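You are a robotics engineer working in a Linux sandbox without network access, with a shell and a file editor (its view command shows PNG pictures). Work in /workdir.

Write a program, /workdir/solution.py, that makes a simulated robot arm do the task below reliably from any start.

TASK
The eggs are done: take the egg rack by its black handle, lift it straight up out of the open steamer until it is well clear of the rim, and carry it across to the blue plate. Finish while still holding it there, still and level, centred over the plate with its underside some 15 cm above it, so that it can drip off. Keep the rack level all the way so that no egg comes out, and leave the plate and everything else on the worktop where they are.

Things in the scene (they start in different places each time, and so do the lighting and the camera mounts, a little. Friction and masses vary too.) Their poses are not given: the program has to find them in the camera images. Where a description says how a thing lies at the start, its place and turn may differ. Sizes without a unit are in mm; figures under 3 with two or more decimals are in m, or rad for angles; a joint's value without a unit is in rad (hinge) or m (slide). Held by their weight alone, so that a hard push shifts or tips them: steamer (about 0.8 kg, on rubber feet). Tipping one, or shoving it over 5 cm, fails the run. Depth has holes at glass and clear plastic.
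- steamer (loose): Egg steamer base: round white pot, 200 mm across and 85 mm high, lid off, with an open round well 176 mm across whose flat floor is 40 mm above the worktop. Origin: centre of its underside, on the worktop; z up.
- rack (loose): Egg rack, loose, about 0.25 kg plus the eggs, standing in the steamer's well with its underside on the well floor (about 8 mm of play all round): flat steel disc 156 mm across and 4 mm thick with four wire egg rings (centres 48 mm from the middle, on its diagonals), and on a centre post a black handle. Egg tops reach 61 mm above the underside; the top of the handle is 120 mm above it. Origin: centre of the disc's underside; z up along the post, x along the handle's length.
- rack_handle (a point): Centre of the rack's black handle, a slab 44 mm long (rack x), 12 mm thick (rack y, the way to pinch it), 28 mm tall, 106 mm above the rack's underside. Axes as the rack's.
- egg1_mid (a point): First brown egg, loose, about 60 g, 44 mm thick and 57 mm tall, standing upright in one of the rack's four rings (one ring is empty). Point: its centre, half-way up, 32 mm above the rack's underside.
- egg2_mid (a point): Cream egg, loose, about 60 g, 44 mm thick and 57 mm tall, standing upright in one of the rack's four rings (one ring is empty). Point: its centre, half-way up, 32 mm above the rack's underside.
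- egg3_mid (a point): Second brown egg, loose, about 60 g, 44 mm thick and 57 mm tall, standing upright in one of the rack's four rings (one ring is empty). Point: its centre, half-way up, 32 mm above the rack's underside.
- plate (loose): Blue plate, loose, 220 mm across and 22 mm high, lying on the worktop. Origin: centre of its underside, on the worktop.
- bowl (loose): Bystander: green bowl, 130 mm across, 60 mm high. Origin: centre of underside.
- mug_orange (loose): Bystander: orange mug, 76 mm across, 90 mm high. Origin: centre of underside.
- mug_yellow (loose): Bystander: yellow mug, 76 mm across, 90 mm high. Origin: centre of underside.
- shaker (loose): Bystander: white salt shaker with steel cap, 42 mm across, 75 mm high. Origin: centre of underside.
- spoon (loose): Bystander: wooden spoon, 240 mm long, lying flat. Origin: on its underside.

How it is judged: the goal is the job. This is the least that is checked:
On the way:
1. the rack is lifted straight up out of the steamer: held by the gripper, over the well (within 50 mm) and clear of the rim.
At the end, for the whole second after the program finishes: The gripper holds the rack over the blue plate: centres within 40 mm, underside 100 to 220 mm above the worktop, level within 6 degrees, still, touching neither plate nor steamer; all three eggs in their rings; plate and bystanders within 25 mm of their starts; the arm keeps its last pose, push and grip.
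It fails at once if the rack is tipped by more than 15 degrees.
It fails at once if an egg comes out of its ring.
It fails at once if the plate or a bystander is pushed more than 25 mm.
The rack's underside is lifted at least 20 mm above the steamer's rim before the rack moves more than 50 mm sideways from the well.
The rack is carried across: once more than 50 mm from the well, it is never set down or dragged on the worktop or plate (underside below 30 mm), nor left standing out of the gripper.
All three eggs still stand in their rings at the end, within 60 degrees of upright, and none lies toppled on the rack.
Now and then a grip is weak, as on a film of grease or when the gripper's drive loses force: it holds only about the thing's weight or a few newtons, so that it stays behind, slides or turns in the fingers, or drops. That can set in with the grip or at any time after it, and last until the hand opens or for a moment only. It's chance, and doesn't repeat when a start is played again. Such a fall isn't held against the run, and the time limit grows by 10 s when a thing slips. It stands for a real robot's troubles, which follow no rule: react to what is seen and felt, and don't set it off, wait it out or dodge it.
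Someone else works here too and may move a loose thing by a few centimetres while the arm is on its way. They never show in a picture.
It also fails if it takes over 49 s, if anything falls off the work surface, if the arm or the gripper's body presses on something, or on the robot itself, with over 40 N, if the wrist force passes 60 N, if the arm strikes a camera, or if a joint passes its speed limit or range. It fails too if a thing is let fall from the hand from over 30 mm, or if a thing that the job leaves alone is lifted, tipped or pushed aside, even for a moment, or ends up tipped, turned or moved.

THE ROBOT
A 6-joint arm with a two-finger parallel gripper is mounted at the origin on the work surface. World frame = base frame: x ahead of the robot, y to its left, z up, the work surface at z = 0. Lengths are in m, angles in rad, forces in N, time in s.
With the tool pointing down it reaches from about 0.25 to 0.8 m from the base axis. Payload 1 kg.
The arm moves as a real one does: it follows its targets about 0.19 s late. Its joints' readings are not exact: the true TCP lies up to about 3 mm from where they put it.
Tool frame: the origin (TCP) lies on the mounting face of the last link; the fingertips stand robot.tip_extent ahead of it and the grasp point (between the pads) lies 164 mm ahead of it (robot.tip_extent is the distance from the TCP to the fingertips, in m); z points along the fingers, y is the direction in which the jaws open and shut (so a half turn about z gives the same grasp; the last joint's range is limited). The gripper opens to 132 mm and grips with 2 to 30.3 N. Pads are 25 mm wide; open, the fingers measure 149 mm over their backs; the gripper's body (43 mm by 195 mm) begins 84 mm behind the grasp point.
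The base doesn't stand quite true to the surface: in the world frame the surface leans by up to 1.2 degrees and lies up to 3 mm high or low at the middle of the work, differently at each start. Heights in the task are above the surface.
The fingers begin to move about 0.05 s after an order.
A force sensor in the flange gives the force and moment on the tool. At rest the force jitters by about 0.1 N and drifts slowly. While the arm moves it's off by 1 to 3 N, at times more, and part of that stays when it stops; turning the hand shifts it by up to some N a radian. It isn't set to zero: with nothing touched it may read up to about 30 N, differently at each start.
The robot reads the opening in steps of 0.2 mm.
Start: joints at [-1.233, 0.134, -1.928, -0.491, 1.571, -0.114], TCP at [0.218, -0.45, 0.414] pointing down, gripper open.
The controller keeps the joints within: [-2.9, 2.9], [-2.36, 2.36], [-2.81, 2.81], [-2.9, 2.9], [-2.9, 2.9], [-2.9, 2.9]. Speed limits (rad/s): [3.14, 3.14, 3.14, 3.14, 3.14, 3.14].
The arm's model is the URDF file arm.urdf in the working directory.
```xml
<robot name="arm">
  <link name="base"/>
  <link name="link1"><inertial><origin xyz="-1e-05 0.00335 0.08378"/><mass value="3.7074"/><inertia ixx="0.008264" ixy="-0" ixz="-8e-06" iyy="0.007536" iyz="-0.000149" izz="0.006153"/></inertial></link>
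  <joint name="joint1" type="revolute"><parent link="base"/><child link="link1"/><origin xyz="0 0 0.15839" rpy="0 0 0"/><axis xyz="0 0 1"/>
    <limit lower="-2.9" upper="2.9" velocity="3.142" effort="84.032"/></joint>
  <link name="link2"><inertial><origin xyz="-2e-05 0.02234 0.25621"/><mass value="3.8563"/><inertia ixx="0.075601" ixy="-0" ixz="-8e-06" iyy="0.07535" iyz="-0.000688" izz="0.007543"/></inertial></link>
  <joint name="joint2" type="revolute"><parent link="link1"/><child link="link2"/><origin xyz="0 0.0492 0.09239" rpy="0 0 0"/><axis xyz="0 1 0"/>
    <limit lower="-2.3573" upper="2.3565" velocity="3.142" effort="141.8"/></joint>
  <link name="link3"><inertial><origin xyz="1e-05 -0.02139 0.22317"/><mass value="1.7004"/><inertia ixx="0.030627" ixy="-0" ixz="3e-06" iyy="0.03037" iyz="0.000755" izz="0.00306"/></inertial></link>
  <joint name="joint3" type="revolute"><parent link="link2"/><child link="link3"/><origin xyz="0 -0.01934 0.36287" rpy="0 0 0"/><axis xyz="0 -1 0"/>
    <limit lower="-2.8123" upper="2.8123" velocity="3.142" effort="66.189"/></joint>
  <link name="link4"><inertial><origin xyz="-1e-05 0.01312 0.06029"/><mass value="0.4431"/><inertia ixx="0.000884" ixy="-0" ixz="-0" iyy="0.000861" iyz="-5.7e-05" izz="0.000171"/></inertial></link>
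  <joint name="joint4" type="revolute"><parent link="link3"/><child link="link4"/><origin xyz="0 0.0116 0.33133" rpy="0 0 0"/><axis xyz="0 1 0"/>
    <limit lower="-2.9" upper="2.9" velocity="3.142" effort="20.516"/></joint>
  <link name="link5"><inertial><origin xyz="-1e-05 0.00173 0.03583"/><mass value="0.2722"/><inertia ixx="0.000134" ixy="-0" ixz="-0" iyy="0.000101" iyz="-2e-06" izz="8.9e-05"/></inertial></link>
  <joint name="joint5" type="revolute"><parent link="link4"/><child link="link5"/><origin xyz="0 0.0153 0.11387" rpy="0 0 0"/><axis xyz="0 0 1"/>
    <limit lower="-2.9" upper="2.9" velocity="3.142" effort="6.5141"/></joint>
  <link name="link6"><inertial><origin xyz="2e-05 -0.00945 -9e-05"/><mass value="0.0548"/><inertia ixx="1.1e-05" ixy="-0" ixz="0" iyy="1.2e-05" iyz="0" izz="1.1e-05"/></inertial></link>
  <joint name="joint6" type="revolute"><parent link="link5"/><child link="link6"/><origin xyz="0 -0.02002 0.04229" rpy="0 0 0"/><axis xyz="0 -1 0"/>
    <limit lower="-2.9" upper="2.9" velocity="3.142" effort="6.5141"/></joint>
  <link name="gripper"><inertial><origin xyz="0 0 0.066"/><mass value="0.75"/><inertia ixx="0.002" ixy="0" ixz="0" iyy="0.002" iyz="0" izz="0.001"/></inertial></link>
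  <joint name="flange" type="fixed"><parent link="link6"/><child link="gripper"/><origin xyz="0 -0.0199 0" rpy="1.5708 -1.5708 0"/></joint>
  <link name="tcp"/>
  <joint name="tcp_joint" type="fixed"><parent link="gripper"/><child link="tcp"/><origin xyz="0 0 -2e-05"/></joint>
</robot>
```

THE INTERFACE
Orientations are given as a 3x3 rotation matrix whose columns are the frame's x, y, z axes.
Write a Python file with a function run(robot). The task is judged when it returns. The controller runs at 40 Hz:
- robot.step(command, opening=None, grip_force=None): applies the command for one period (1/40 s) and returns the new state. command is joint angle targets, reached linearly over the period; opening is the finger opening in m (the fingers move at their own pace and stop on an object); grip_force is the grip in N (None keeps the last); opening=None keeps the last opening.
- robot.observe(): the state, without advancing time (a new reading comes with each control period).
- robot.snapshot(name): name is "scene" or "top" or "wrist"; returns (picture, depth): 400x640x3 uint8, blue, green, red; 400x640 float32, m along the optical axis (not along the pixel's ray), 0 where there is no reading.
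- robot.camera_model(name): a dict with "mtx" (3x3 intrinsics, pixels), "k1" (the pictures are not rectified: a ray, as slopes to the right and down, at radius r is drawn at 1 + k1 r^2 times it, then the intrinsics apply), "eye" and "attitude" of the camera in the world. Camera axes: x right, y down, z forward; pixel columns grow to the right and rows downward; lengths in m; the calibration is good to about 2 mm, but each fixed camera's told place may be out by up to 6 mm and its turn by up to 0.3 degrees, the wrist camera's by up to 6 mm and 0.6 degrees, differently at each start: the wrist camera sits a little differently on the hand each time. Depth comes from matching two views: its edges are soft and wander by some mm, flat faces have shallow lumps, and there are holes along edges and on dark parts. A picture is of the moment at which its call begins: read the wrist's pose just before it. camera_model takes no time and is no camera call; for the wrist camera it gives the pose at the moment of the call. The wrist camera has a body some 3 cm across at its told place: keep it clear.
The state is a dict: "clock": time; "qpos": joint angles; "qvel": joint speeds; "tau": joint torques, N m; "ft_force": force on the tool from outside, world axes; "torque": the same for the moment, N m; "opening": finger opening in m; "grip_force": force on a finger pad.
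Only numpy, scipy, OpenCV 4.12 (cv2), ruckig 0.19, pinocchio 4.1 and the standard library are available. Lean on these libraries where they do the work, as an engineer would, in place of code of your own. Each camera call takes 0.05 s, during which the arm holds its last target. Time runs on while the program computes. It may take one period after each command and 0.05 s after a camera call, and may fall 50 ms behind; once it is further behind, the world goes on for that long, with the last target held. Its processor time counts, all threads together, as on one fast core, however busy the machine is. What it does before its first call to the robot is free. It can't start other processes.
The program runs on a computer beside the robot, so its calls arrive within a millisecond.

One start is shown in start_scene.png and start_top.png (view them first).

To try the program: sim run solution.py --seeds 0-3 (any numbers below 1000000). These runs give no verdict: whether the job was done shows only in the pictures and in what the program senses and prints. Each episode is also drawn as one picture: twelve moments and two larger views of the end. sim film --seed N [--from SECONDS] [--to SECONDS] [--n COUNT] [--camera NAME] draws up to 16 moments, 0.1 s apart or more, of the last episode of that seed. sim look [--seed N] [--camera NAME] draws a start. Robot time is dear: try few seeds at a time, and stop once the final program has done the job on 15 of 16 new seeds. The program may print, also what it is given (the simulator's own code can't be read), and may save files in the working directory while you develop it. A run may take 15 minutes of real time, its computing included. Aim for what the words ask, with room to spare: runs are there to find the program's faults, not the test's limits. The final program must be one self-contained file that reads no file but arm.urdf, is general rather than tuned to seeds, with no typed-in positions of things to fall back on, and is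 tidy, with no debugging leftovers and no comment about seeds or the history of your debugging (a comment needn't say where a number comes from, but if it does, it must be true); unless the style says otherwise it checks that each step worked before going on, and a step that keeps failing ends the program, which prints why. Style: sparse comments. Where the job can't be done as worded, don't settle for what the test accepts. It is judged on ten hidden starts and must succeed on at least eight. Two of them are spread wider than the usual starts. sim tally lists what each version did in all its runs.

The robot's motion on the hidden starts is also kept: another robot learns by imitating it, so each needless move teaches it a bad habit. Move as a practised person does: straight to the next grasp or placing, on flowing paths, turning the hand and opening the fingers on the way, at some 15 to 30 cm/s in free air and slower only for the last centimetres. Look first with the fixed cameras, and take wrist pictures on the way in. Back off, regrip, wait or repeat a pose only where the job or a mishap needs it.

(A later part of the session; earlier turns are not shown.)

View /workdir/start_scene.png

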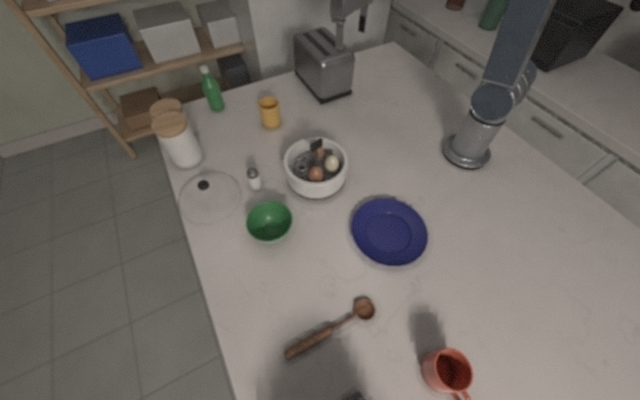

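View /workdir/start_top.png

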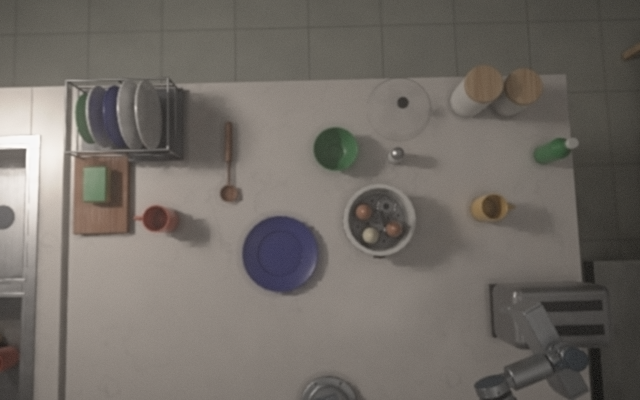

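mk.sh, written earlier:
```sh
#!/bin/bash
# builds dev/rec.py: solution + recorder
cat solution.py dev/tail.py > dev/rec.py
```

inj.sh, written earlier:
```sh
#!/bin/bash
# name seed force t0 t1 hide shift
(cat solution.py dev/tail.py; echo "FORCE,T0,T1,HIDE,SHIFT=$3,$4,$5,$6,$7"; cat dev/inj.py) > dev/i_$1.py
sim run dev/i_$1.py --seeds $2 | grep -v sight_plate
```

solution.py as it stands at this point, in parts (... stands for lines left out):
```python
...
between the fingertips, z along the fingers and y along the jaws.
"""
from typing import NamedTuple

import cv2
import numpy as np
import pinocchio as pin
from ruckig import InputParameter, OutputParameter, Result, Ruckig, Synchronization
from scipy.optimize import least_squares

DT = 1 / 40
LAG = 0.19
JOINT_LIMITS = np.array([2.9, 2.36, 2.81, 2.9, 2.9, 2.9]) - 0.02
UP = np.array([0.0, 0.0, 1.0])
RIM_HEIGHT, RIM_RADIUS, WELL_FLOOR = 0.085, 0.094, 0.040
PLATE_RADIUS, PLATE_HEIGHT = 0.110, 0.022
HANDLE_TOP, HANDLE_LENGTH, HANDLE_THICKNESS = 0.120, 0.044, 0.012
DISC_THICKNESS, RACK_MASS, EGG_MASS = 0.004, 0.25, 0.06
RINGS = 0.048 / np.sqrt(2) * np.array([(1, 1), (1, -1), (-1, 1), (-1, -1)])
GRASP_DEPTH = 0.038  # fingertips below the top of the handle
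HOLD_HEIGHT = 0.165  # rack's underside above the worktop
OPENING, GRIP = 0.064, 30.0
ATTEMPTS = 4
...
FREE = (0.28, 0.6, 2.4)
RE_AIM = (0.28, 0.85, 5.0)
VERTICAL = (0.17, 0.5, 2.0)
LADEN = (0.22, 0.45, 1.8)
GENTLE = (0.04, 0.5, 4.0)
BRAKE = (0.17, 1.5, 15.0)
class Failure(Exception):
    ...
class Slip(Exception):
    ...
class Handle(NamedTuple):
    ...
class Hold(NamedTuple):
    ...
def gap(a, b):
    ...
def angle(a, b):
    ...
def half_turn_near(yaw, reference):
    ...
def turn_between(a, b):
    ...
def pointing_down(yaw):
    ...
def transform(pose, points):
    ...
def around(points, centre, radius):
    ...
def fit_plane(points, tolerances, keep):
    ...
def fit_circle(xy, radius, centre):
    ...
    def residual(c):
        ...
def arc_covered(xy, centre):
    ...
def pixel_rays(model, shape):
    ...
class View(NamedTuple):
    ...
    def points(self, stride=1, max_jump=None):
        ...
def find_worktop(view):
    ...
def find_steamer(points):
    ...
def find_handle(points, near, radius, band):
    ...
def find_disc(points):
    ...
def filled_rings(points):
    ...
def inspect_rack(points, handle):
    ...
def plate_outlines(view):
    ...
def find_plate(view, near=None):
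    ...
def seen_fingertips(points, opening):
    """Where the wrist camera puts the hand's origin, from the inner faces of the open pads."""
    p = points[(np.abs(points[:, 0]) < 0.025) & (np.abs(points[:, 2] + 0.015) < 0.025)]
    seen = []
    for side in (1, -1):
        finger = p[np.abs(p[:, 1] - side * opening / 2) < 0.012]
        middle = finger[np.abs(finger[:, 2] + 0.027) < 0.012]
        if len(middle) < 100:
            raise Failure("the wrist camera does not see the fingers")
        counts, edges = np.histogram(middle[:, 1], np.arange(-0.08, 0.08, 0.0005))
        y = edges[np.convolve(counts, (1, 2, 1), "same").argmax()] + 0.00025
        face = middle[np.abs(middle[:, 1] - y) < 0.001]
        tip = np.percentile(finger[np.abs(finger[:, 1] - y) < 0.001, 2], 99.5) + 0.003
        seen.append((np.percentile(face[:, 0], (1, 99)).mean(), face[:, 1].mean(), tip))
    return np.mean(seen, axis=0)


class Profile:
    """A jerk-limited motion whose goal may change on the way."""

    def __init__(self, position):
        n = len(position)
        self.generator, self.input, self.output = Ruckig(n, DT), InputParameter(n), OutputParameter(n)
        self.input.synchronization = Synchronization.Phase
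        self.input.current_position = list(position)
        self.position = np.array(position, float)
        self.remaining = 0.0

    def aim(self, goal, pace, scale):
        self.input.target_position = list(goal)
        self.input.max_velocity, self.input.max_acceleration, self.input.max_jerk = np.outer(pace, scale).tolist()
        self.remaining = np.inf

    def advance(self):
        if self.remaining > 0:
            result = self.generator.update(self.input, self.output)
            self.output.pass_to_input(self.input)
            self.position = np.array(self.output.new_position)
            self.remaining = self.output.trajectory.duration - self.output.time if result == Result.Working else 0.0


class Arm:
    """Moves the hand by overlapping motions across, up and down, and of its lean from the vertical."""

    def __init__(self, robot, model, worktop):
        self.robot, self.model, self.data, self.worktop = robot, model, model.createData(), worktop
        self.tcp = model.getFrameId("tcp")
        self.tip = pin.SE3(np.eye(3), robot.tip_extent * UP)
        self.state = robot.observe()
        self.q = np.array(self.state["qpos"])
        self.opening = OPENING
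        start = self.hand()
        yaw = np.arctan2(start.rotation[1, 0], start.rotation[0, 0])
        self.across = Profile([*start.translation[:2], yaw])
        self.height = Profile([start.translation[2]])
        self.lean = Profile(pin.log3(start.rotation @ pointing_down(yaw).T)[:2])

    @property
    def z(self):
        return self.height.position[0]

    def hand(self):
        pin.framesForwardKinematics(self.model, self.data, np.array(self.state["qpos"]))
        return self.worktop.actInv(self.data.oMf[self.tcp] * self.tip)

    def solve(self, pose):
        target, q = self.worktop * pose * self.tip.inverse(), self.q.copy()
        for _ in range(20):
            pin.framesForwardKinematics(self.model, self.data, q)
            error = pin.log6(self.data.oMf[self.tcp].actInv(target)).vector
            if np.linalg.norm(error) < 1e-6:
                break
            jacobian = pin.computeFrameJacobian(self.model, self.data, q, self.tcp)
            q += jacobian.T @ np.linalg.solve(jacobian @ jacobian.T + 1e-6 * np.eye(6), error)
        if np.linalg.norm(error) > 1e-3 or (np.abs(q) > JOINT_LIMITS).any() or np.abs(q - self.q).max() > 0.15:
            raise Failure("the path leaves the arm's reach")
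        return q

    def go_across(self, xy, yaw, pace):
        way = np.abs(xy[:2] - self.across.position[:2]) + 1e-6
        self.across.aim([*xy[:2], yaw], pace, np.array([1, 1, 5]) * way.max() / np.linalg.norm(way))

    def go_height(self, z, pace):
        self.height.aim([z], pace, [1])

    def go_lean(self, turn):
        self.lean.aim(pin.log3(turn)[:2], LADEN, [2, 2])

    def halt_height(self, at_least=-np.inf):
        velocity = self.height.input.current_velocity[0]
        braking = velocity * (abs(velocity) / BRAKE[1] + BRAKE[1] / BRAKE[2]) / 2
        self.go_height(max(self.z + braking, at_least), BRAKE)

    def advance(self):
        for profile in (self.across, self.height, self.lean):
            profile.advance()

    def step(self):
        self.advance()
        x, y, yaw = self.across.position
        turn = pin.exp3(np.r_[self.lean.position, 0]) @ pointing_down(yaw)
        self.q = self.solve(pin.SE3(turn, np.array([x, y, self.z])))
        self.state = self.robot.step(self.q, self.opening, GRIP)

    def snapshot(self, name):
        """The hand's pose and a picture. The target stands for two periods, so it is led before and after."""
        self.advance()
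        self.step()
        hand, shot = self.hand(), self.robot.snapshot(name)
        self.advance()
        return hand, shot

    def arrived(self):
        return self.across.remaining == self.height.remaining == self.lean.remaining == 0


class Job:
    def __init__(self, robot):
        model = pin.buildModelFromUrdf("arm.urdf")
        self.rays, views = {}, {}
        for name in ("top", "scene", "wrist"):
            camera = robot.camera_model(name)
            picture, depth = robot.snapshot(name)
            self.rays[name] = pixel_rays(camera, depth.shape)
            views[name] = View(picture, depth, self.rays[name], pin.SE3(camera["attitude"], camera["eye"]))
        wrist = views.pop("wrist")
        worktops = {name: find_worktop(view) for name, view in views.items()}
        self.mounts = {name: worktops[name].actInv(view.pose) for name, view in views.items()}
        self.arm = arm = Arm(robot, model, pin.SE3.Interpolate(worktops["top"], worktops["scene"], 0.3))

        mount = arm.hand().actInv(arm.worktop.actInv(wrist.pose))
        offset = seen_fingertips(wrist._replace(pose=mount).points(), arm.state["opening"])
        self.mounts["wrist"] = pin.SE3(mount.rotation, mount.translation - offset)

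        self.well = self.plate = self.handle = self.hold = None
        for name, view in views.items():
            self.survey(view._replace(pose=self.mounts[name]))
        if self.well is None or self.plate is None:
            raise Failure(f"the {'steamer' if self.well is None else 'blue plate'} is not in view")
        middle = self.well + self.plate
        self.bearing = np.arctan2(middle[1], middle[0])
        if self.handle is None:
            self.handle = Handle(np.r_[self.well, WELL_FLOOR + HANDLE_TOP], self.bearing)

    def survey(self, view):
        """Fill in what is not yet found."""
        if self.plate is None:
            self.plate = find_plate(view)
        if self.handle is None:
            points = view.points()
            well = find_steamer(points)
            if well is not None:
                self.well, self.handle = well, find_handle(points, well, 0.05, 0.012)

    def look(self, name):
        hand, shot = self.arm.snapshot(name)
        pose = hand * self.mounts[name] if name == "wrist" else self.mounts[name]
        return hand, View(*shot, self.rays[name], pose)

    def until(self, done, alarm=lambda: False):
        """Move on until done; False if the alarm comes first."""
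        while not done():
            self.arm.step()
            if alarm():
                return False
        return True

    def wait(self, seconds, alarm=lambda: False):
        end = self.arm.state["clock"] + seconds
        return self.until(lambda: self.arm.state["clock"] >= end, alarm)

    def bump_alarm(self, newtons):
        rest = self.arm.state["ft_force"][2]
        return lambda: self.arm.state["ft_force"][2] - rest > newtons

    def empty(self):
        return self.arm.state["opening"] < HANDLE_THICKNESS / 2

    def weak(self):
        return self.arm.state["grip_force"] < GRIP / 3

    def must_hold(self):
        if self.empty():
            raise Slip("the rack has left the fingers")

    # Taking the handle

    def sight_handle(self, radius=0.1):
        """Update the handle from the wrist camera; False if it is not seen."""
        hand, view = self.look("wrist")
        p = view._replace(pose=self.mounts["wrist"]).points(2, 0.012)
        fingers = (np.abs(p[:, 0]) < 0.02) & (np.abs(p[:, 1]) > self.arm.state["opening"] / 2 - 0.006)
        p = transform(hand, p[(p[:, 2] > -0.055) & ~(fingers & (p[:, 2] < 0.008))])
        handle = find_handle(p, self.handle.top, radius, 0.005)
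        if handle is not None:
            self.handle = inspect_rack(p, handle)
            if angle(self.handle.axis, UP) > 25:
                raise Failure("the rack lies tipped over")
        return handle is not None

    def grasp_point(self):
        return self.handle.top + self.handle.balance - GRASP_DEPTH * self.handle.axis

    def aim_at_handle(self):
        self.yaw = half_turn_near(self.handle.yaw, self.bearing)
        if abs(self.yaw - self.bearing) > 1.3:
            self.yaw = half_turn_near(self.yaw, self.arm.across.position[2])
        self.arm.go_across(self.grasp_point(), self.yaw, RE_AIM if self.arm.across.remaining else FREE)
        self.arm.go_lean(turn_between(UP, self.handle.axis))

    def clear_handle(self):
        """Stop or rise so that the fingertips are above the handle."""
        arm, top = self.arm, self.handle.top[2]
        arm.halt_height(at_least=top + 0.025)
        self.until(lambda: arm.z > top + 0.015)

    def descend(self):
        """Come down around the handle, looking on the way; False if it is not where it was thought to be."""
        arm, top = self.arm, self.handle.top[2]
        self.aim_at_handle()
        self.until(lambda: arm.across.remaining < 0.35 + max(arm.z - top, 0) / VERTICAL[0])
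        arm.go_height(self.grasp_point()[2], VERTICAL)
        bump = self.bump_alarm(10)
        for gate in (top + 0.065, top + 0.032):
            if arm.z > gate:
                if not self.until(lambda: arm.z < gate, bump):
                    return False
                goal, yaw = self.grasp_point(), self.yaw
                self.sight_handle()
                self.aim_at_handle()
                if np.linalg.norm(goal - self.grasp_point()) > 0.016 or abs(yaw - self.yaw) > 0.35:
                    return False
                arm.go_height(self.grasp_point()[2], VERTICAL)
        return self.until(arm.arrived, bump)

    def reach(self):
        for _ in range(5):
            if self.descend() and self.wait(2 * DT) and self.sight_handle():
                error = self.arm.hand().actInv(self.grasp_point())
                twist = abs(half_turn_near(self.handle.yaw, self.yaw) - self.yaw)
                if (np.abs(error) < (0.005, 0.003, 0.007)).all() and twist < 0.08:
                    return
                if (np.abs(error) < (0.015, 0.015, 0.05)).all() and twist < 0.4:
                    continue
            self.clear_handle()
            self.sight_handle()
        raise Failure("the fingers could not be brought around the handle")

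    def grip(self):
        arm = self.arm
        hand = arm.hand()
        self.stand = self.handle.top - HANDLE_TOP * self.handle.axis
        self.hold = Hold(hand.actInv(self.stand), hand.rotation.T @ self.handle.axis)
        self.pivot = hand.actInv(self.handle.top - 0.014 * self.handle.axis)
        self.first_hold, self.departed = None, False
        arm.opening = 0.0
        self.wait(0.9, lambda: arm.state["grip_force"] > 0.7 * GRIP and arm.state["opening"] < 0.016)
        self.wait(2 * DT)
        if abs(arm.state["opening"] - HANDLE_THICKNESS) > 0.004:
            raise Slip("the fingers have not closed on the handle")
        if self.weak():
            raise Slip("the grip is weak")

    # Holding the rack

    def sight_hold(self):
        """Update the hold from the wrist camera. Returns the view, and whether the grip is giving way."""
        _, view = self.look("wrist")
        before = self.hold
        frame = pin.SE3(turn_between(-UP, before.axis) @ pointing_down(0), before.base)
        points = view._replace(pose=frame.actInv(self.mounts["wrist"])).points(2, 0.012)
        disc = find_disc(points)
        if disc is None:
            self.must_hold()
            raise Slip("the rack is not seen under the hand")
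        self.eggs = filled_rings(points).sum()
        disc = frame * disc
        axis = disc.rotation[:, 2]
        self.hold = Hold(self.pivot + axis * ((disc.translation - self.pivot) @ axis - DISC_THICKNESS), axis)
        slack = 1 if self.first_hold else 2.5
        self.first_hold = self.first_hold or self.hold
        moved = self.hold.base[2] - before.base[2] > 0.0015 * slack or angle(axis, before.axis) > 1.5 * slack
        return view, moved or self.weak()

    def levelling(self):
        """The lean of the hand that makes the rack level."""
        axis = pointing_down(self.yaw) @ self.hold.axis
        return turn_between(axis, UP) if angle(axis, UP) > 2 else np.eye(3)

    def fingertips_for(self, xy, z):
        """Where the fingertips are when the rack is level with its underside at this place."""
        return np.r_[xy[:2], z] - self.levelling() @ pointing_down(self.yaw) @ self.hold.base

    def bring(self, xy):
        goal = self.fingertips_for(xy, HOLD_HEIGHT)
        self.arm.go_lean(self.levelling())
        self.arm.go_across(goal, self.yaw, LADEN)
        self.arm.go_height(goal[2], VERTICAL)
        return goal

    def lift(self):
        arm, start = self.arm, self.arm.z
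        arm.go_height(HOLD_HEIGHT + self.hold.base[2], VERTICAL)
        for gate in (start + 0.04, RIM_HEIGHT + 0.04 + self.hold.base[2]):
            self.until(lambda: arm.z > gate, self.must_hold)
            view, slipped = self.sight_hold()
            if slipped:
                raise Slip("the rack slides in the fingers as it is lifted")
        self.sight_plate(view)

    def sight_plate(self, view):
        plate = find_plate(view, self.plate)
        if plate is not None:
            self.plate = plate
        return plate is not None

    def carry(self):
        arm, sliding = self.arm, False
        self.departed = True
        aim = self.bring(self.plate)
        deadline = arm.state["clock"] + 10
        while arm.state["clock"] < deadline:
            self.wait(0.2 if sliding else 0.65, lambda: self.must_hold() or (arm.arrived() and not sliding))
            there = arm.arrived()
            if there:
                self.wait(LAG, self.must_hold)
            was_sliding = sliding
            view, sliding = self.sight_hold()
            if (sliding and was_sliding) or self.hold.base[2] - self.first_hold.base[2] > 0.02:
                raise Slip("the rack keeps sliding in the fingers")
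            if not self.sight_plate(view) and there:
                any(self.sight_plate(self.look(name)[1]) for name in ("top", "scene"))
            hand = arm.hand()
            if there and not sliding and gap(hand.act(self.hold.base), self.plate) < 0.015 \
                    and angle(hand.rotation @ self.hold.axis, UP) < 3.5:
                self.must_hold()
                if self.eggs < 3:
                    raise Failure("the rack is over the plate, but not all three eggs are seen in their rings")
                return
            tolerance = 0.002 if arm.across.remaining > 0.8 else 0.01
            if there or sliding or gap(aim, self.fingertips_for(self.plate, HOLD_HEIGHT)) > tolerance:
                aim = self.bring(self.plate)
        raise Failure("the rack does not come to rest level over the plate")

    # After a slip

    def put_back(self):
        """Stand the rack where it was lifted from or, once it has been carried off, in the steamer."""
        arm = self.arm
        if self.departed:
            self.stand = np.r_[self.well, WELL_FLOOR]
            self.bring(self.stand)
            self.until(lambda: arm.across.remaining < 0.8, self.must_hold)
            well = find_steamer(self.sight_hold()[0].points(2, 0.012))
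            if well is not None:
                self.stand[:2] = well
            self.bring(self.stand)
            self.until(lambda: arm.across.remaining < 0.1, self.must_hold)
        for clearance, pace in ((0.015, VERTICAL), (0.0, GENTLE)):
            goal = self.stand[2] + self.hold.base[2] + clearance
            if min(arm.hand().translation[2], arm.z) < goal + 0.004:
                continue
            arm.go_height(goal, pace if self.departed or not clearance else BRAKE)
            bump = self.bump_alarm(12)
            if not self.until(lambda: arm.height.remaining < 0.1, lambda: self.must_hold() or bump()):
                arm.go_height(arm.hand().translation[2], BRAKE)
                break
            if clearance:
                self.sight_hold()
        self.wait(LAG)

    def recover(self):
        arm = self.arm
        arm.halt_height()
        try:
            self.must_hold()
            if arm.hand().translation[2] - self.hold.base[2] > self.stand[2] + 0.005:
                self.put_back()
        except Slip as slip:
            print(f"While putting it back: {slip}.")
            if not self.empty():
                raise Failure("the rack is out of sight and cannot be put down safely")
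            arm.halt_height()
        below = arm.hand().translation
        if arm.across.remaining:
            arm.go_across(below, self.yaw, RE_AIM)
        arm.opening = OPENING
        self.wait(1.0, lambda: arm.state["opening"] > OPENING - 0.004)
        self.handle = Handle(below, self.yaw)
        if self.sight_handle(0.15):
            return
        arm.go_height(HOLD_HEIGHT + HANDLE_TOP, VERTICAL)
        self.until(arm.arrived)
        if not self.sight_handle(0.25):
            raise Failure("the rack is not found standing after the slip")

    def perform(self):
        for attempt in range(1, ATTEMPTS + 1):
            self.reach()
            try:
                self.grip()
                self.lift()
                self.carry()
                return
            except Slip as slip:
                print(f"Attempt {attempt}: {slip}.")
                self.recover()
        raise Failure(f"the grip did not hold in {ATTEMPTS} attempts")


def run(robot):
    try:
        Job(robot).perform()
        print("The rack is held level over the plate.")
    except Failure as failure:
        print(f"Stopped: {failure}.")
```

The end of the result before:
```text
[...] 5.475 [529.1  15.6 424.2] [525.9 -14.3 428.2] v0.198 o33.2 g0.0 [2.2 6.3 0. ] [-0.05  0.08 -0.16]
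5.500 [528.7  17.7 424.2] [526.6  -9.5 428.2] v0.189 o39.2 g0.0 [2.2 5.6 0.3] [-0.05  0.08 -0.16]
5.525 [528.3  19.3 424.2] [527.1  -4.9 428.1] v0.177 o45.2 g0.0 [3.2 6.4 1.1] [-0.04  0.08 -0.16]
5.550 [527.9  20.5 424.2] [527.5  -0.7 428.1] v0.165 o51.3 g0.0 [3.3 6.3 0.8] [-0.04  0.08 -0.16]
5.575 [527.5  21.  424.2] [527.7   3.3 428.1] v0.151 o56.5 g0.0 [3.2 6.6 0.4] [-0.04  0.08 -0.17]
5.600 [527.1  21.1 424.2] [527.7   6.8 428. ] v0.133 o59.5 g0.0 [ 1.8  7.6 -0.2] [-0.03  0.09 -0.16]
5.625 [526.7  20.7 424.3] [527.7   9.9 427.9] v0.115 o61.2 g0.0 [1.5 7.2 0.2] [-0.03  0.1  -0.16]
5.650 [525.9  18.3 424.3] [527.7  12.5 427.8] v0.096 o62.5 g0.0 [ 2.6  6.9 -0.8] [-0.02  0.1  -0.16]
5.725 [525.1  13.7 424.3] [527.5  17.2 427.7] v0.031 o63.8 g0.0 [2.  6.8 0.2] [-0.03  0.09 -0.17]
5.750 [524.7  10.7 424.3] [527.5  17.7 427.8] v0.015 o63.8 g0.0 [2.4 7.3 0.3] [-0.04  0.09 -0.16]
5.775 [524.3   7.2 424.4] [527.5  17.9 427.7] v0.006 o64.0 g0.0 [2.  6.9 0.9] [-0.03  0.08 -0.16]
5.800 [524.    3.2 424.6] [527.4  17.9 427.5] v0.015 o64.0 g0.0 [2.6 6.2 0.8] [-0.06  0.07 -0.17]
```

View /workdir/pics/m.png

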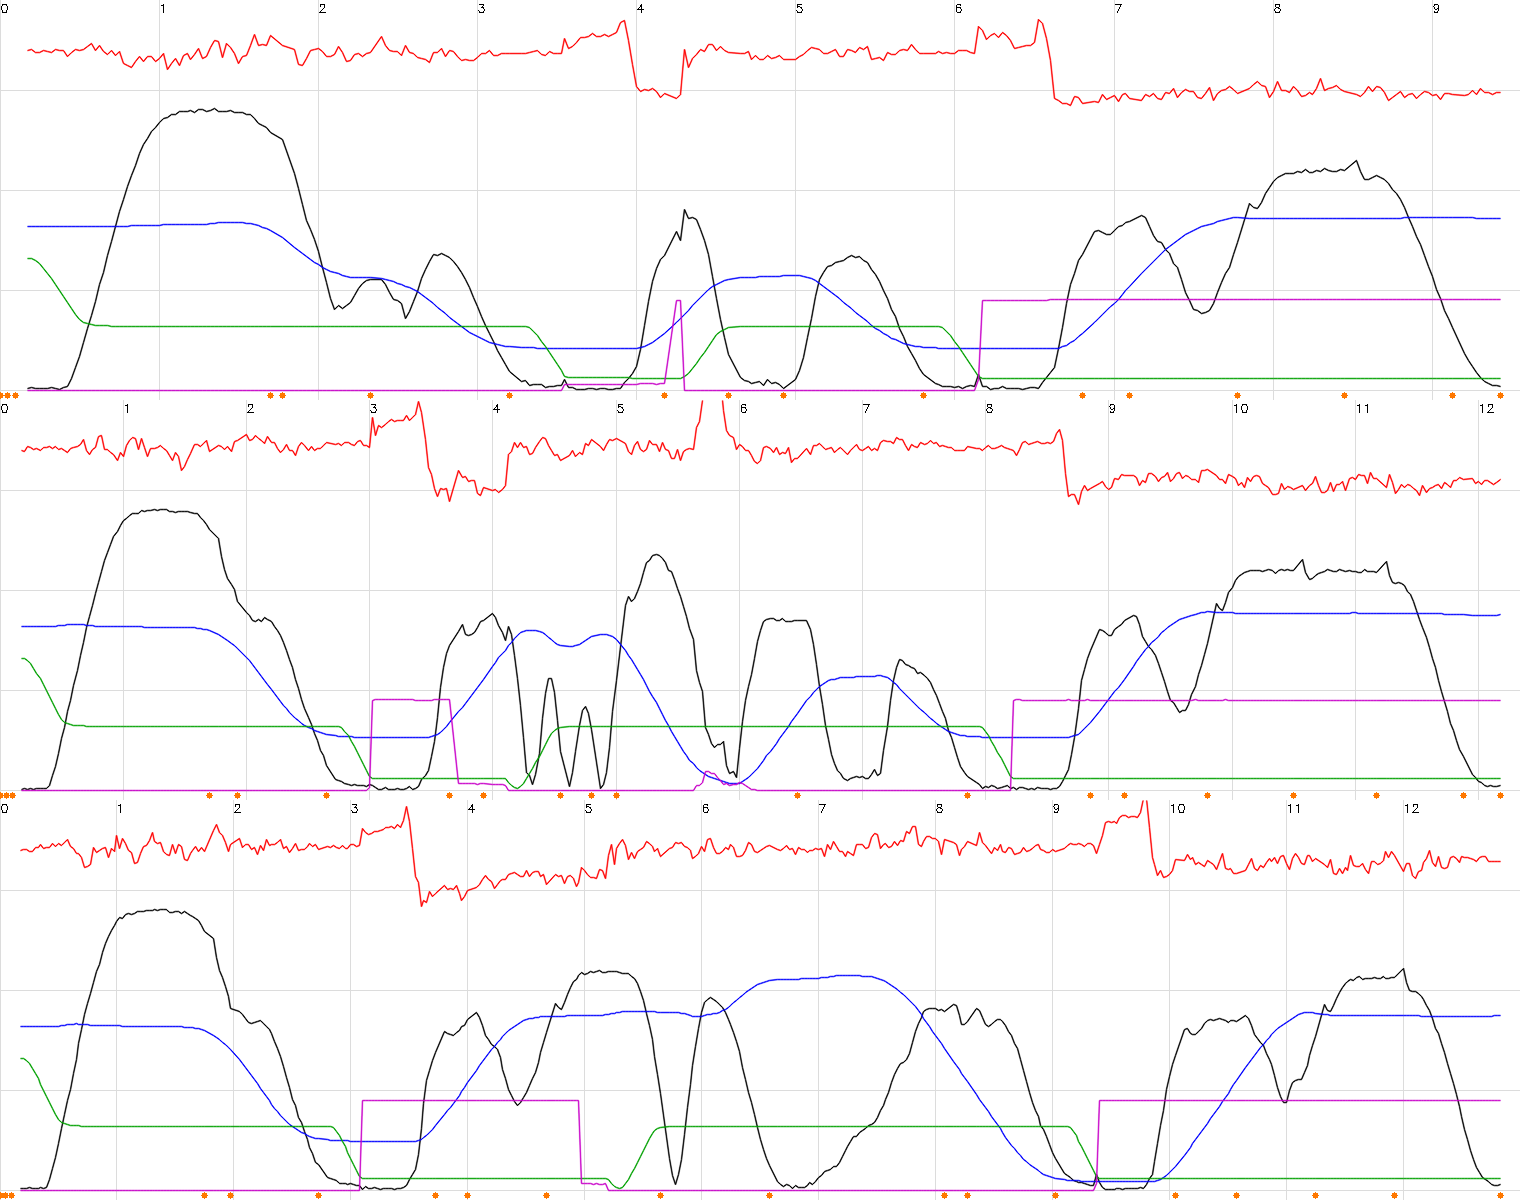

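```bash
cd /workdir; python3 - <<'E'
s=open('solution.py').read()
def rep(a,b):
    global s
    assert s.count(a)==1,a
    s=s.replace(a,b)
rep("from ruckig import Input","from ruckig import ControlInterface, Input")
rep('''        self.input.target_position = list(goal)
        self.input.max_velocity, self.input.max_acceleration, self.input.max_jerk = np.outer(pace, scale).tolist()
        self.remaining = np.inf
''','''        """Head for the goal, or just stop if it is None."""
        limits = np.outer(pace, scale)
        if self.remaining:  # softer limits in mid-motion would overshoot
            limits[1:] = np.maximum(limits[1:], [self.input.max_acceleration, self.input.max_jerk])
        self.input.max_velocity, self.input.max_acceleration, self.input.max_jerk = limits.tolist()
        self.input.control_interface = ControlInterface.Velocity if goal is None else ControlInterface.Position
        self.input.target_position = list(self.position if goal is None else goal)
        self.remaining = np.inf
''')
a=s.index("    def halt_height");b=s.index("    def advance(self):\n        for")
s=s[:a]+'''    def halt_height(self):
        self.height.aim(None, BRAKE, [1])

'''+s[b:]
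rep('''        arm.halt_height(at_least=top + 0.025)
        self.until(lambda: arm.z > top + 0.015)
''','''        arm.halt_height()
        self.until(lambda: arm.height.remaining == 0)
        if arm.z < top + 0.012:
            arm.go_height(top + 0.025, VERTICAL)
            self.until(lambda: arm.height.remaining == 0)
''')
a=s.index("        for clearance, pace in");b=s.index("        below = arm.hand()")
s=s[:a]+'''        else:
            self.until(lambda: arm.height.remaining == 0, self.must_hold)
            self.wait(LAG, self.must_hold)
        for clearance, pace in ((0.015, VERTICAL), (0.0, GENTLE)):
            self.sight_hold()
            goal = self.stand[2] + self.hold.base[2] + clearance
            if arm.z > goal + 0.004:
                arm.go_height(goal, pace)
                bump = self.bump_alarm(12)
                if not self.until(lambda: arm.height.remaining == 0, lambda: self.must_hold() or bump()):
                    arm.go_height(arm.hand().translation[2], BRAKE)
                    break
        self.wait(LAG)

    def recover(self):
        """Put the rack down if it is still held, let go, and find its handle again."""
        arm = self.arm
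        arm.halt_height()
        try:
            self.must_hold()
            self.put_back()
        except Slip:
            if not self.empty():
                raise Failure("the rack is out of sight and cannot be put down safely")
            arm.halt_height()
'''+s[b:]
rep('''arm.state["opening"] > OPENING - 0.004)''','''arm.state["opening"] > OPENING - 0.004 and arm.height.remaining == 0)''')
rep('''            self.clear_handle()
            self.sight_handle()
''','''            self.clear_handle()
            self.sight_handle()
''')
open('solution.py','w').write(s)
E
(dev/inj.sh a 3 2 0 99 1 "(-0.03,0.03)" > dev/a.txt &  dev/inj.sh b 4 2 1.0 1.15 1 None > dev/b.txt & dev/inj.sh c 1 4 2.0 99 0 None > dev/c.txt; wait); cat dev/[abc].txt
```

```text
seed 3: ran (11.0 s)
  peaks (forces smoothed over 0.04 s; joint_speed as a share of its limit): {'wrist_N': 6.5, 'joint_speed': 0.2}
  printed:
    0.15 __init__ (array([ 0.4517, -0.1993]), array([0.4781, 0.0851]), array([ 0.4522, -0.199 ,  0.1562]), np.float64(3.07)) 477ms
    1.70 sight_handle True top [ 0.4464 -0.1983  0.155 ] yaw 3.118 tilt 0.0 bal [-0.0047  0.0001] err [ 0.0506 -0.0281  0.1229] 67ms
    1.98 clear_handle [ 0.4156 -0.1798  0.2038] 25ms
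    2.00 sight_handle True top [ 0.4476 -0.1981  0.1552] yaw 3.100 tilt 0.0 bal [-0.0047  0.0002] err [0.0238 0.0219 0.0836] 51ms
    2.17 sight_handle True top [ 0.4474 -0.1979  0.1552] yaw 3.084 tilt 0.0 bal [-0.0047  0.0003] err [0.0169 0.0227 0.071 ] 76ms
    3.20 sight_handle True top [ 0.4483 -0.1987  0.1555] yaw 3.066 tilt 0.0 bal [-0.0047  0.0004] err [ 0.0003 -0.0002  0.0018] 61ms
    4.20 sight_hold True base [ 0.0049 -0.0003  0.0977] tilt 0.1 eggs 3 rack [ 0.4426 -0.1952  0.0355] wt 0.9 g 30.0 48ms
    Attempt 1: the rack slides in the fingers as it is lifted.
    4.78 sight_handle True top [ 0.4444 -0.1973  0.1556] yaw 3.078 tilt 0.0 bal [-0.0047  0.0003] err [-0.0021  0.0003  0.0718] 56ms
    4.78 recover [ 0.442  -0.1969  0.1893] 95ms
    5.12 sight_handle True top [ 0.4434 -0.1969  0.1556] yaw 3.080 tilt 0.0 bal [-0.0047  0.0003] err [-0.0039 -0.0005  0.0737] 62ms
    6.00 sight_handle True top [ 0.4448 -0.1973  0.1555] yaw 3.082 tilt 0.0 bal [-0.0047  0.0003] err [0.0009 0.0008 0.0022] 69ms
    7.00 sight_hold False base [0.0041 0.0002 0.0825] tilt 0.9 eggs 3 rack [ 0.4381 -0.194   0.0509] wt 1.8 g 30.0 44ms
    7.30 sight_hold False base [0.004  0.0003 0.0825] tilt 0.9 eggs 3 rack [ 0.439  -0.1947  0.0978] wt 1.7 g 30.0 53ms
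    7.97 sight_hold False base [0.0041 0.0003 0.0825] tilt 0.9 eggs 3 rack [ 0.4491 -0.173   0.1646] wt 0.9 g 30.0 49ms
    8.65 sight_hold False base [0.0041 0.0002 0.0825] tilt 0.9 eggs 3 rack [ 0.4715 -0.0349  0.1659] wt 0.9 g 30.0 43ms
    9.32 sight_hold False base [0.0041 0.0002 0.0825] tilt 0.9 eggs 3 rack [0.4702 0.0824 0.1656] wt 1.0 g 30.0 47ms
    9.65 sight_hold False base [0.0041 0.0001 0.0825] tilt 0.9 eggs 3 rack [0.4714 0.0887 0.165 ] wt 0.9 g 30.0 50ms
    The rack is held level over the plate.
    data/r2167949.pkl
seed 3 drawn, picture: /workdir/pics/film_18_3.png
1 run
seed 4: ran (13.02 s)
  peaks (forces smoothed over 0.04 s; joint_speed as a share of its limit): {'wrist_N': 5.32, 'joint_speed': 0.19}
  printed:
    0.15 __init__ (array([ 0.4678, -0.2089]), array([0.517 , 0.2178]), array([ 0.4721, -0.2068,  0.1553]), np.float64(2.37)) 549ms
    1.70 sight_handle True top [ 0.4726 -0.2107  0.1603] yaw 2.348 tilt 0.0 bal [-0.0033  0.0034] err [-0.0026 -0.071   0.1065] 51ms
    1.93 sight_handle True top [ 0.473  -0.2116  0.1602] yaw 2.356 tilt 0.0 bal [-0.0033  0.0034] err [ 0.0002 -0.0225  0.0893] 64ms
    2.65 sight_handle True top [ 0.4747 -0.2118  0.1601] yaw 2.361 tilt 0.0 bal [-0.0034  0.0033] err [ 0.0011 -0.0002  0.0037] 62ms
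    3.65 sight_hold False base [ 0.005  -0.0001  0.0826] tilt 0.5 eggs 3 rack [ 0.4689 -0.2086  0.055 ] wt 1.4 g 30.0 49ms
    3.92 sight_hold True base [ 0.0042 -0.0004  0.0863] tilt 0.9 eggs 3 rack [ 0.4697 -0.2089  0.0945] wt 1.6 g 30.0 53ms
    Attempt 1: the rack slides in the fingers as it is lifted.
    4.40 sight_hold False base [ 0.0043 -0.0005  0.0863] tilt 0.9 eggs 3 rack [ 0.4715 -0.2106  0.1466] wt 1.2 g 30.0 45ms
    5.65 sight_hold False base [ 0.0043 -0.0005  0.0864] tilt 0.9 eggs 3 rack [ 0.4734 -0.2109  0.0584] wt 0.9 g 30.0 57ms
    6.47 put_back [ 0.4699 -0.208   0.127 ] 309ms
    6.83 sight_handle True top [ 0.4739 -0.2126  0.1601] yaw 2.353 tilt 0.0 bal [-0.0033  0.0034] err [0.0007 0.0006 0.0053] 63ms
    6.83 recover [ 0.4705 -0.2083  0.1274] 398ms
    7.40 sight_handle True top [ 0.4735 -0.2124  0.16  ] yaw 2.351 tilt 0.0 bal [-0.0033  0.0034] err [-0.0003  0.0001  0.0006] 55ms
    8.40 sight_hold False base [0.0036 0.0001 0.0819] tilt 0.5 eggs 3 rack [ 0.4692 -0.2098  0.0565] wt 1.2 g 30.0 52ms
    8.65 sight_hold False base [0.0035 0.0003 0.0819] tilt 0.5 eggs 3 rack [ 0.4699 -0.2108  0.0954] wt 1.1 g 30.0 55ms
    9.32 sight_hold False base [0.0036 0.0003 0.0819] tilt 0.5 eggs 3 rack [ 0.477  -0.1879  0.1662] wt 0.2 g 30.0 49ms
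    10.00 sight_hold False base [0.0037 0.0002 0.0819] tilt 0.4 eggs 3 rack [ 0.4871 -0.0479  0.1653] wt 0.5 g 30.0 54ms
    10.68 sight_hold False base [0.0035 0.0003 0.0818] tilt 0.5 eggs 3 rack [0.4964 0.0996 0.1664] wt 0.4 g 30.0 47ms
    11.38 sight_hold False base [0.0035 0.0002 0.0818] tilt 0.5 eggs 3 rack [0.5091 0.214  0.1653] wt 0.5 g 30.0 39ms
    11.68 sight_hold False base [0.0036 0.0002 0.0819] tilt 0.4 eggs 3 rack [0.5113 0.218  0.165 ] wt 0.4 g 30.0 45ms
    The rack is held level over the plate.
    data/r2168075.pkl
seed 4 drawn, picture: /workdir/pics/film_20_4.png
1 run
seed 1: ran (17.0 s)
  peaks (forces smoothed over 0.04 s; joint_speed as a share of its limit): {'wrist_N': 5.25, 'joint_speed': 0.19}
  printed:
    0.15 __init__ (array([ 0.4742, -0.1852]), array([0.5959, 0.2572]), array([ 0.4695, -0.1868,  0.1554]), np.float64(-2.98)) 500ms
    1.75 sight_handle True top [ 0.4713 -0.1969  0.159 ] yaw 0.060 tilt 0.0 bal [-0.0047 -0.0003] err [ 0.044  -0.0434  0.1107] 51ms
    1.98 sight_handle True top [ 0.4732 -0.1977  0.1592] yaw 0.057 tilt 0.0 bal [-0.0047 -0.0003] err [ 0.0159 -0.0046  0.0917] 51ms
    2.73 sight_handle True top [ 0.4743 -0.1976  0.1594] yaw 0.070 tilt 0.0 bal [-0.0047 -0.0003] err [-0.0001  0.0018  0.0029] 79ms
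    3.73 sight_hold False base [0.0033 0.002  0.0825] tilt 0.7 eggs 3 rack [ 0.4679 -0.1975  0.0547] wt 1.4 g 29.9 50ms
    4.00 sight_hold False base [0.0032 0.002  0.0825] tilt 0.8 eggs 3 rack [ 0.4687 -0.1982  0.0977] wt 1.3 g 29.9 56ms
    4.67 sight_hold False base [0.0031 0.002  0.0824] tilt 0.8 eggs 3 rack [ 0.4782 -0.1758  0.1649] wt 0.9 g 30.0 55ms
    5.35 sight_hold True base [0.0033 0.0019 0.0825] tilt 0.8 eggs 3 rack [ 0.5146 -0.0409  0.1671] wt 0.6 g 4.0 39ms
    5.58 sight_hold True base [0.0034 0.0018 0.0825] tilt 0.7 eggs 3 rack [0.5275 0.0066 0.167 ] wt 0.5 g 4.0 45ms
    Attempt 1: the rack keeps sliding in the fingers.
    7.60 sight_hold True base [0.0032 0.0018 0.0824] tilt 0.8 eggs 3 rack [ 0.5    -0.0638  0.1652] wt 0.8 g 4.0 56ms
    8.35 sight_hold True base [0.0034 0.0017 0.0825] tilt 0.7 eggs 3 rack [ 0.4786 -0.1904  0.1655] wt 0.6 g 4.0 49ms
    9.68 sight_hold True base [0.0034 0.0019 0.0825] tilt 0.7 eggs 3 rack [ 0.4759 -0.1964  0.0572] wt 0.7 g 4.0 50ms
    10.50 put_back [ 0.4723 -0.1949  0.1227] 631ms
    10.85 sight_handle True top [ 0.4782 -0.1957  0.1595] yaw 0.052 tilt 0.0 bal [-0.0047 -0.0002] err [0.0005 0.0007 0.0018] 55ms
    10.85 recover [ 0.4729 -0.1953  0.1233] 707ms
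    11.28 sight_handle True top [ 0.4783 -0.1956  0.1594] yaw 0.051 tilt 0.0 bal [-0.0047 -0.0002] err [ 0.0011  0.0008 -0.0005] 62ms
    12.30 sight_hold False base [0.0045 0.0011 0.0815] tilt 0.7 eggs 3 rack [ 0.4768 -0.1963  0.0588] wt 1.0 g 30.0 42ms
    12.55 sight_hold False base [0.0045 0.0009 0.0816] tilt 0.8 eggs 3 rack [ 0.4773 -0.1967  0.0976] wt 0.9 g 30.0 45ms
    13.25 sight_hold False base [0.0045 0.0011 0.0816] tilt 0.7 eggs 3 rack [ 0.4858 -0.1692  0.1647] wt 0.8 g 30.0 55ms
    13.93 sight_hold False base [0.0044 0.001  0.0816] tilt 0.8 eggs 3 rack [ 0.5211 -0.032   0.1678] wt 0.6 g 30.0 43ms
    14.62 sight_hold False base [0.0043 0.0011 0.0815] tilt 0.8 eggs 3 rack [0.5599 0.1168 0.168 ] wt 0.6 g 30.0 50ms
    15.30 sight_hold False base [0.0045 0.0011 0.0816] tilt 0.7 eggs 3 rack [0.5909 0.2364 0.1673] wt 0.5 g 30.0 45ms
    15.65 sight_hold False base [0.0044 0.001  0.0816] tilt 0.8 eggs 3 rack [0.5935 0.2446 0.1653] wt 0.7 g 30.0 42ms
    The rack is held level over the plate.
    data/r2168329.pkl
seed 1 drawn, picture: /workdir/pics/film_19_1.png
1 run
```

```bash
cd /workdir; python3 - <<'E'
s=open('solution.py').read()
def rep(a,b):
    global s
    assert s.count(a)==1,a
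    s=s.replace(a,b)
rep("(top + 0.065, top + 0.032)","(top + 0.068, top + 0.04)")
rep("if arm.z < top + 0.012:","if arm.z < top + 0.006:")
rep('''        self.first_hold, self.departed = None, False
''','''        self.first_hold, self.departed = None, False
        if abs(self.stand[2] - WELL_FLOOR) < 0.012:
            self.well = self.stand[:2]
''')
rep('''        self.well = self.plate = self.handle = self.hold = None
''','''        self.well = self.plate = self.handle = self.yaw = None
        self.stand = None  # where the rack's underside rested before the lift
        self.pivot = None  # centre of the pinch, in the hand's frame
        self.hold = self.first_hold = None
        self.eggs, self.departed = 0, False
''')
a=s.index("    def carry(self)");b=s.index("    # After a slip")
s=s[:a]+'''    def in_place(self):
        hand = self.arm.hand()
        base = hand.act(self.hold.base)
        return (gap(base, self.plate) < 0.015 and abs(base[2] - HOLD_HEIGHT) < 0.015
                and angle(hand.rotation @ self.hold.axis, UP) < 3.5)

    def carry(self):
        """Take the rack over the plate, watching both on the way."""
        arm, sliding = self.arm, False
        self.departed = True
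        aim = self.bring(self.plate)
        deadline = arm.state["clock"] + 10
        while arm.state["clock"] < deadline:
            self.wait(0.2 if sliding else 0.65, lambda: self.must_hold() or (arm.arrived() and not sliding))
            there, was_sliding = arm.arrived(), sliding
            if there:
                self.wait(LAG, self.must_hold)
            view, sliding = self.sight_hold()
            if (sliding and was_sliding) or self.hold.base[2] - self.first_hold.base[2] > 0.02:
                raise Slip("the grip gives way during the carry")
            if not self.sight_plate(view) and there and not self.sight_plate(self.look("top")[1]):
                self.sight_plate(self.look("scene")[1])
            self.must_hold()
            if there and not sliding and self.in_place():
                return
            tolerance = 0.002 if arm.across.remaining > 0.8 else 0.01
            if there or sliding or gap(aim, self.fingertips_for(self.plate, HOLD_HEIGHT)) > tolerance:
                aim = self.bring(self.plate)
        raise Failure("the rack does not come to rest level over the plate")

    def report(self):
        if self.eggs < 3:
            raise Failure(f"the rack is over the plate, but only {self.eggs} eggs are seen in its rings")
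        hand = self.arm.hand()
        base = hand.act(self.hold.base)
        print(f"Holding the rack {1000 * base[2]:.0f} mm above the worktop, {1000 * gap(base, self.plate):.0f} mm "
              f"off the plate's centre, tilted {angle(hand.rotation @ self.hold.axis, UP):.1f} degrees.")

'''+s[b:]
rep('''                self.carry()
                return
''','''                self.carry()
                return self.report()
''')
rep('''    try:
        Job(robot).perform()
        print("The rack is held level over the plate.")
''','''    cv2.setNumThreads(1)
    try:
        Job(robot).perform()
''')
open('solution.py','w').write(s)
E
dev/mk.sh; sim run dev/rec.py --seeds 10-17 > dev/o.txt; grep -v "sight_hold False\|sight_plate False" dev/o.txt | cut -c1-150
```

```text
seed 10: ran (8.07 s)
  peaks (forces smoothed over 0.04 s; joint_speed as a share of its limit): {'wrist_N': 5.67, 'joint_speed': 0.18}
  printed:
    0.15 __init__ (array([ 0.5407, -0.2238]), array([0.4178, 0.1113]), array([ 0.5399, -0.2234,  0.1547]), np.float64(2.08)) 358ms
    1.88 sight_handle True top [ 0.5386 -0.227   0.1631] yaw 2.243 tilt 0.0 bal [-0.0029  0.0037] err [-0.0091 -0.0612  0.1103] 50ms
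    2.05 sight_handle True top [ 0.5384 -0.2262  0.1631] yaw 2.226 tilt 0.0 bal [-0.0029  0.0038] err [-0.0057 -0.0243  0.0926] 36ms
    2.80 sight_handle True top [ 0.539  -0.2267  0.163 ] yaw 2.209 tilt 0.0 bal [-0.0028  0.0038] err [0.0001 0.0003 0.0031] 52ms
    5.40 sight_plate True [0.4124 0.115 ] 19ms
    6.72 sight_plate True [0.4146 0.1101] 23ms
    Holding the rack 165 mm above the worktop, 5 mm off the plate's centre, tilted 0.4 degrees.
    data/r2169256.pkl
seed 11: ran (9.27 s)
  peaks (forces smoothed over 0.04 s; joint_speed as a share of its limit): {'wrist_N': 5.65, 'joint_speed': 0.25}
  printed:
    0.15 __init__ (array([0.4467, 0.1877]), array([ 0.405, -0.193]), array([0.4484, 0.1872, 0.1531]), np.float64(3.06)) 371ms
    2.88 sight_handle True top [0.4536 0.1851 0.1549] yaw 3.029 tilt 0.0 bal [-0.0047  0.0005] err [ 0.013  -0.0665  0.1161] 46ms
    3.05 sight_handle True top [0.4537 0.1846 0.1555] yaw 3.055 tilt 0.0 bal [-0.0047  0.0004] err [ 0.0088 -0.0276  0.0997] 53ms
    3.85 sight_handle True top [0.4557 0.1868 0.1558] yaw 3.045 tilt 0.0 bal [-0.0047  0.0005] err [ 0.0016 -0.0019  0.0032] 47ms
    5.15 sight_plate True [ 0.4087 -0.1977] 19ms
    5.85 sight_plate True [ 0.4075 -0.1973] 14ms
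    6.53 sight_plate True [ 0.4079 -0.1973] 12ms
    7.22 sight_plate True [ 0.4071 -0.196 ] 12ms
    7.92 sight_plate True [ 0.4069 -0.1943] 19ms
    Holding the rack 165 mm above the worktop, 3 mm off the plate's centre, tilted 0.9 degrees.
    data/r2169405.pkl
seed 12: ran (8.87 s)
  peaks (forces smoothed over 0.04 s; joint_speed as a share of its limit): {'wrist_N': 5.65, 'joint_speed': 0.2}
  printed:
    0.15 __init__ (array([ 0.4825, -0.2105]), array([0.5304, 0.3447]), array([ 0.4825, -0.2144,  0.1532]), np.float64(1.95)) 374ms
    1.70 sight_handle False top [ 0.4825 -0.2144  0.1532] yaw 1.949 tilt 0.0 bal [0. 0.] err [-0.0225 -0.0663  0.1195] 41ms
    1.88 sight_handle True top [ 0.481  -0.2212  0.161 ] yaw 1.944 tilt 0.0 bal [-0.0017  0.0044] err [-0.0083 -0.0258  0.0941] 43ms
    2.65 sight_handle True top [ 0.4819 -0.2212  0.1609] yaw 1.960 tilt 0.0 bal [-0.0018  0.0044] err [0.0014 0.0008 0.003 ] 46ms
    5.97 sight_plate True [0.5257 0.342 ] 17ms
    7.53 sight_plate True [0.526  0.3404] 20ms
    Holding the rack 165 mm above the worktop, 1 mm off the plate's centre, tilted 0.4 degrees.
    data/r2169303.pkl
seed 13: ran (9.65 s)
  peaks (forces smoothed over 0.04 s; joint_speed as a share of its limit): {'wrist_N': 5.17, 'joint_speed': 0.24}
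  printed:
    0.15 __init__ (array([0.4755, 0.1935]), array([ 0.517 , -0.2455]), array([0.4801, 0.1992, 0.156 ]), np.float64(0.85)) 360ms
    2.90 sight_handle True top [0.4715 0.1931 0.1541] yaw 0.605 tilt 0.0 bal [-0.0039 -0.0027] err [ 0.0564 -0.0433  0.1144] 54ms
    3.12 sight_handle True top [0.4735 0.1938 0.1544] yaw 0.611 tilt 0.0 bal [-0.0039 -0.0027] err [ 0.0169 -0.0133  0.0991] 57ms
    3.92 sight_handle True top [0.4735 0.1947 0.1541] yaw 0.604 tilt 0.0 bal [-0.0039 -0.0027] err [ 0.0001 -0.0007  0.0037] 49ms
    5.25 sight_plate True [ 0.5116 -0.2433] 22ms
    5.92 sight_plate True [ 0.5123 -0.2477] 19ms
    6.60 sight_plate True [ 0.5119 -0.2468] 15ms
    7.28 sight_plate True [ 0.5118 -0.2472] 15ms
    7.97 sight_plate True [ 0.512  -0.2482] 19ms
    8.30 sight_plate True [ 0.512  -0.2482] 15ms
    Holding the rack 165 mm above the worktop, 2 mm off the plate's centre, tilted 0.4 degrees.
    data/r2169315.pkl
seed 14: ran (9.12 s)
  peaks (forces smoothed over 0.04 s; joint_speed as a share of its limit): {'wrist_N': 5.21, 'joint_speed': 0.24}
  printed:
    0.15 __init__ (array([0.4649, 0.1514]), array([ 0.438 , -0.2153]), array([0.4639, 0.1558, 0.1542]), np.float64(2.67)) 285ms
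    2.77 sight_handle True top [0.4675 0.1473 0.1559] yaw 2.656 tilt 0.0 bal [-0.0042  0.0022] err [-0.0079 -0.0658  0.115 ] 48ms
    2.98 sight_handle True top [0.466  0.1478 0.1561] yaw 2.651 tilt 0.0 bal [-0.0042  0.0022] err [-0.0012 -0.0225  0.098 ] 37ms
    3.77 sight_handle True top [0.4664 0.1484 0.1562] yaw 2.645 tilt 0.0 bal [-0.0042  0.0023] err [ 0.     -0.      0.0032] 37ms
    5.78 sight_plate True [ 0.4395 -0.2193] 19ms
    6.47 sight_plate True [ 0.4385 -0.2184] 16ms
    7.15 sight_plate True [ 0.4381 -0.2188] 11ms
    7.78 sight_plate True [ 0.4372 -0.2186] 11ms
    Holding the rack 165 mm above the worktop, 2 mm off the plate's centre, tilted 0.2 degrees.
    data/r2169675.pkl
seed 15: ran (8.4 s)
  peaks (forces smoothed over 0.04 s; joint_speed as a share of its limit): {'wrist_N': 5.82, 'joint_speed': 0.18}
  printed:
    0.15 __init__ (array([ 0.549 , -0.2008]), array([0.5898, 0.2131]), array([ 0.5513, -0.2001,  0.1555]), np.float64(3.04)) 271ms
    1.93 sight_handle True top [ 0.5487 -0.2036  0.1618] yaw 2.992 tilt 0.0 bal [-0.0047  0.0007] err [ 0.0365 -0.0492  0.1188] 31ms
    2.10 sight_handle True top [ 0.5497 -0.2044  0.1622] yaw 2.974 tilt 0.0 bal [-0.0047  0.0008] err [ 0.0159 -0.0169  0.0957] 31ms
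    2.85 sight_handle True top [ 0.5518 -0.2044  0.1622] yaw 2.975 tilt 0.0 bal [-0.0047  0.0008] err [0.0014 0.0002 0.0033] 33ms
    4.80 sight_plate True [0.5831 0.2145] 23ms
    5.47 sight_plate True [0.5831 0.2123] 15ms
    6.15 sight_plate True [0.5836 0.2115] 16ms
    7.05 sight_plate True [0.5836 0.2086] 15ms
    Holding the rack 165 mm above the worktop, 3 mm off the plate's centre, tilted 1.2 degrees.
    data/r2169757.pkl
seed 16: ran (8.82 s)
  peaks (forces smoothed over 0.04 s; joint_speed as a share of its limit): {'wrist_N': 4.84, 'joint_speed': 0.26}
  printed:
    0.15 __init__ (array([0.435 , 0.1946]), array([ 0.5329, -0.0774]), array([0.4339, 0.1962, 0.154 ]), np.float64(0.91)) 237ms
    2.85 sight_handle True top [0.4369 0.1952 0.1595] yaw 0.905 tilt 0.0 bal [-0.0029 -0.0037] err [ 0.066  -0.0388  0.1079] 37ms
    3.08 sight_handle True top [0.439  0.1962 0.1599] yaw 0.910 tilt 0.0 bal [-0.0029 -0.0037] err [ 0.0269 -0.0073  0.0923] 39ms
    3.85 sight_handle True top [0.439  0.1972 0.1601] yaw 0.888 tilt 0.0 bal [-0.003  -0.0037] err [ 0.0008 -0.0008  0.0028] 46ms
    5.12 sight_plate True [ 0.5343 -0.0778] 19ms
    5.80 sight_plate True [ 0.5335 -0.0775] 10ms
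    6.47 sight_plate True [ 0.5322 -0.075 ] 15ms
    7.15 sight_plate True [ 0.5335 -0.0739] 15ms
    7.47 sight_plate True [ 0.5335 -0.0739] 11ms
    Holding the rack 165 mm above the worktop, 3 mm off the plate's centre, tilted 0.7 degrees.
    data/r2169743.pkl
seed 17: ran (9.3 s)
  peaks (forces smoothed over 0.04 s; joint_speed as a share of its limit): {'wrist_N': 6.41, 'joint_speed': 0.24}
  printed:
    0.15 __init__ (array([0.4749, 0.2018]), array([ 0.4409, -0.1852]), array([0.4746, 0.201 , 0.1559]), np.float64(-2.75)) 260ms
    2.92 sight_handle True top [0.4787 0.1918 0.1634] yaw 0.268 tilt 0.0 bal [-0.0046 -0.0013] err [ 0.04   -0.0478  0.1167] 43ms
    3.10 sight_handle True top [0.4796 0.1918 0.1639] yaw 0.251 tilt 0.0 bal [-0.0046 -0.0012] err [ 0.0199 -0.0139  0.095 ] 34ms
    3.90 sight_handle True top [0.4802 0.1932 0.1638] yaw 0.265 tilt 0.0 bal [-0.0046 -0.0012] err [0.0011 0.0009 0.003 ] 42ms
    5.15 sight_plate True [ 0.4403 -0.2031] 16ms
    5.85 sight_plate True [ 0.4406 -0.2017] 19ms
    6.53 sight_plate True [ 0.4411 -0.1962] 20ms
    7.22 sight_plate True [ 0.4414 -0.192 ] 19ms
    7.95 sight_plate True [ 0.4423 -0.1917] 20ms
    Holding the rack 165 mm above the worktop, 4 mm off the plate's centre, tilted 0.7 degrees.
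    data/r2169785.pkl
seed 10 drawn, picture: /workdir/pics/film_28_10.png
seed 11 drawn, picture: /workdir/pics/film_28_11.png
seed 12 drawn, picture: /workdir/pics/film_28_12.png
seed 13 drawn, picture: /workdir/pics/film_28_13.png
seed 14 drawn, picture: /workdir/pics/film_28_14.png
seed 15 drawn, picture: /workdir/pics/film_28_15.png
seed 16 drawn, picture: /workdir/pics/film_28_16.png
seed 17 drawn, picture: /workdir/pics/film_28_17.png
8 run
```

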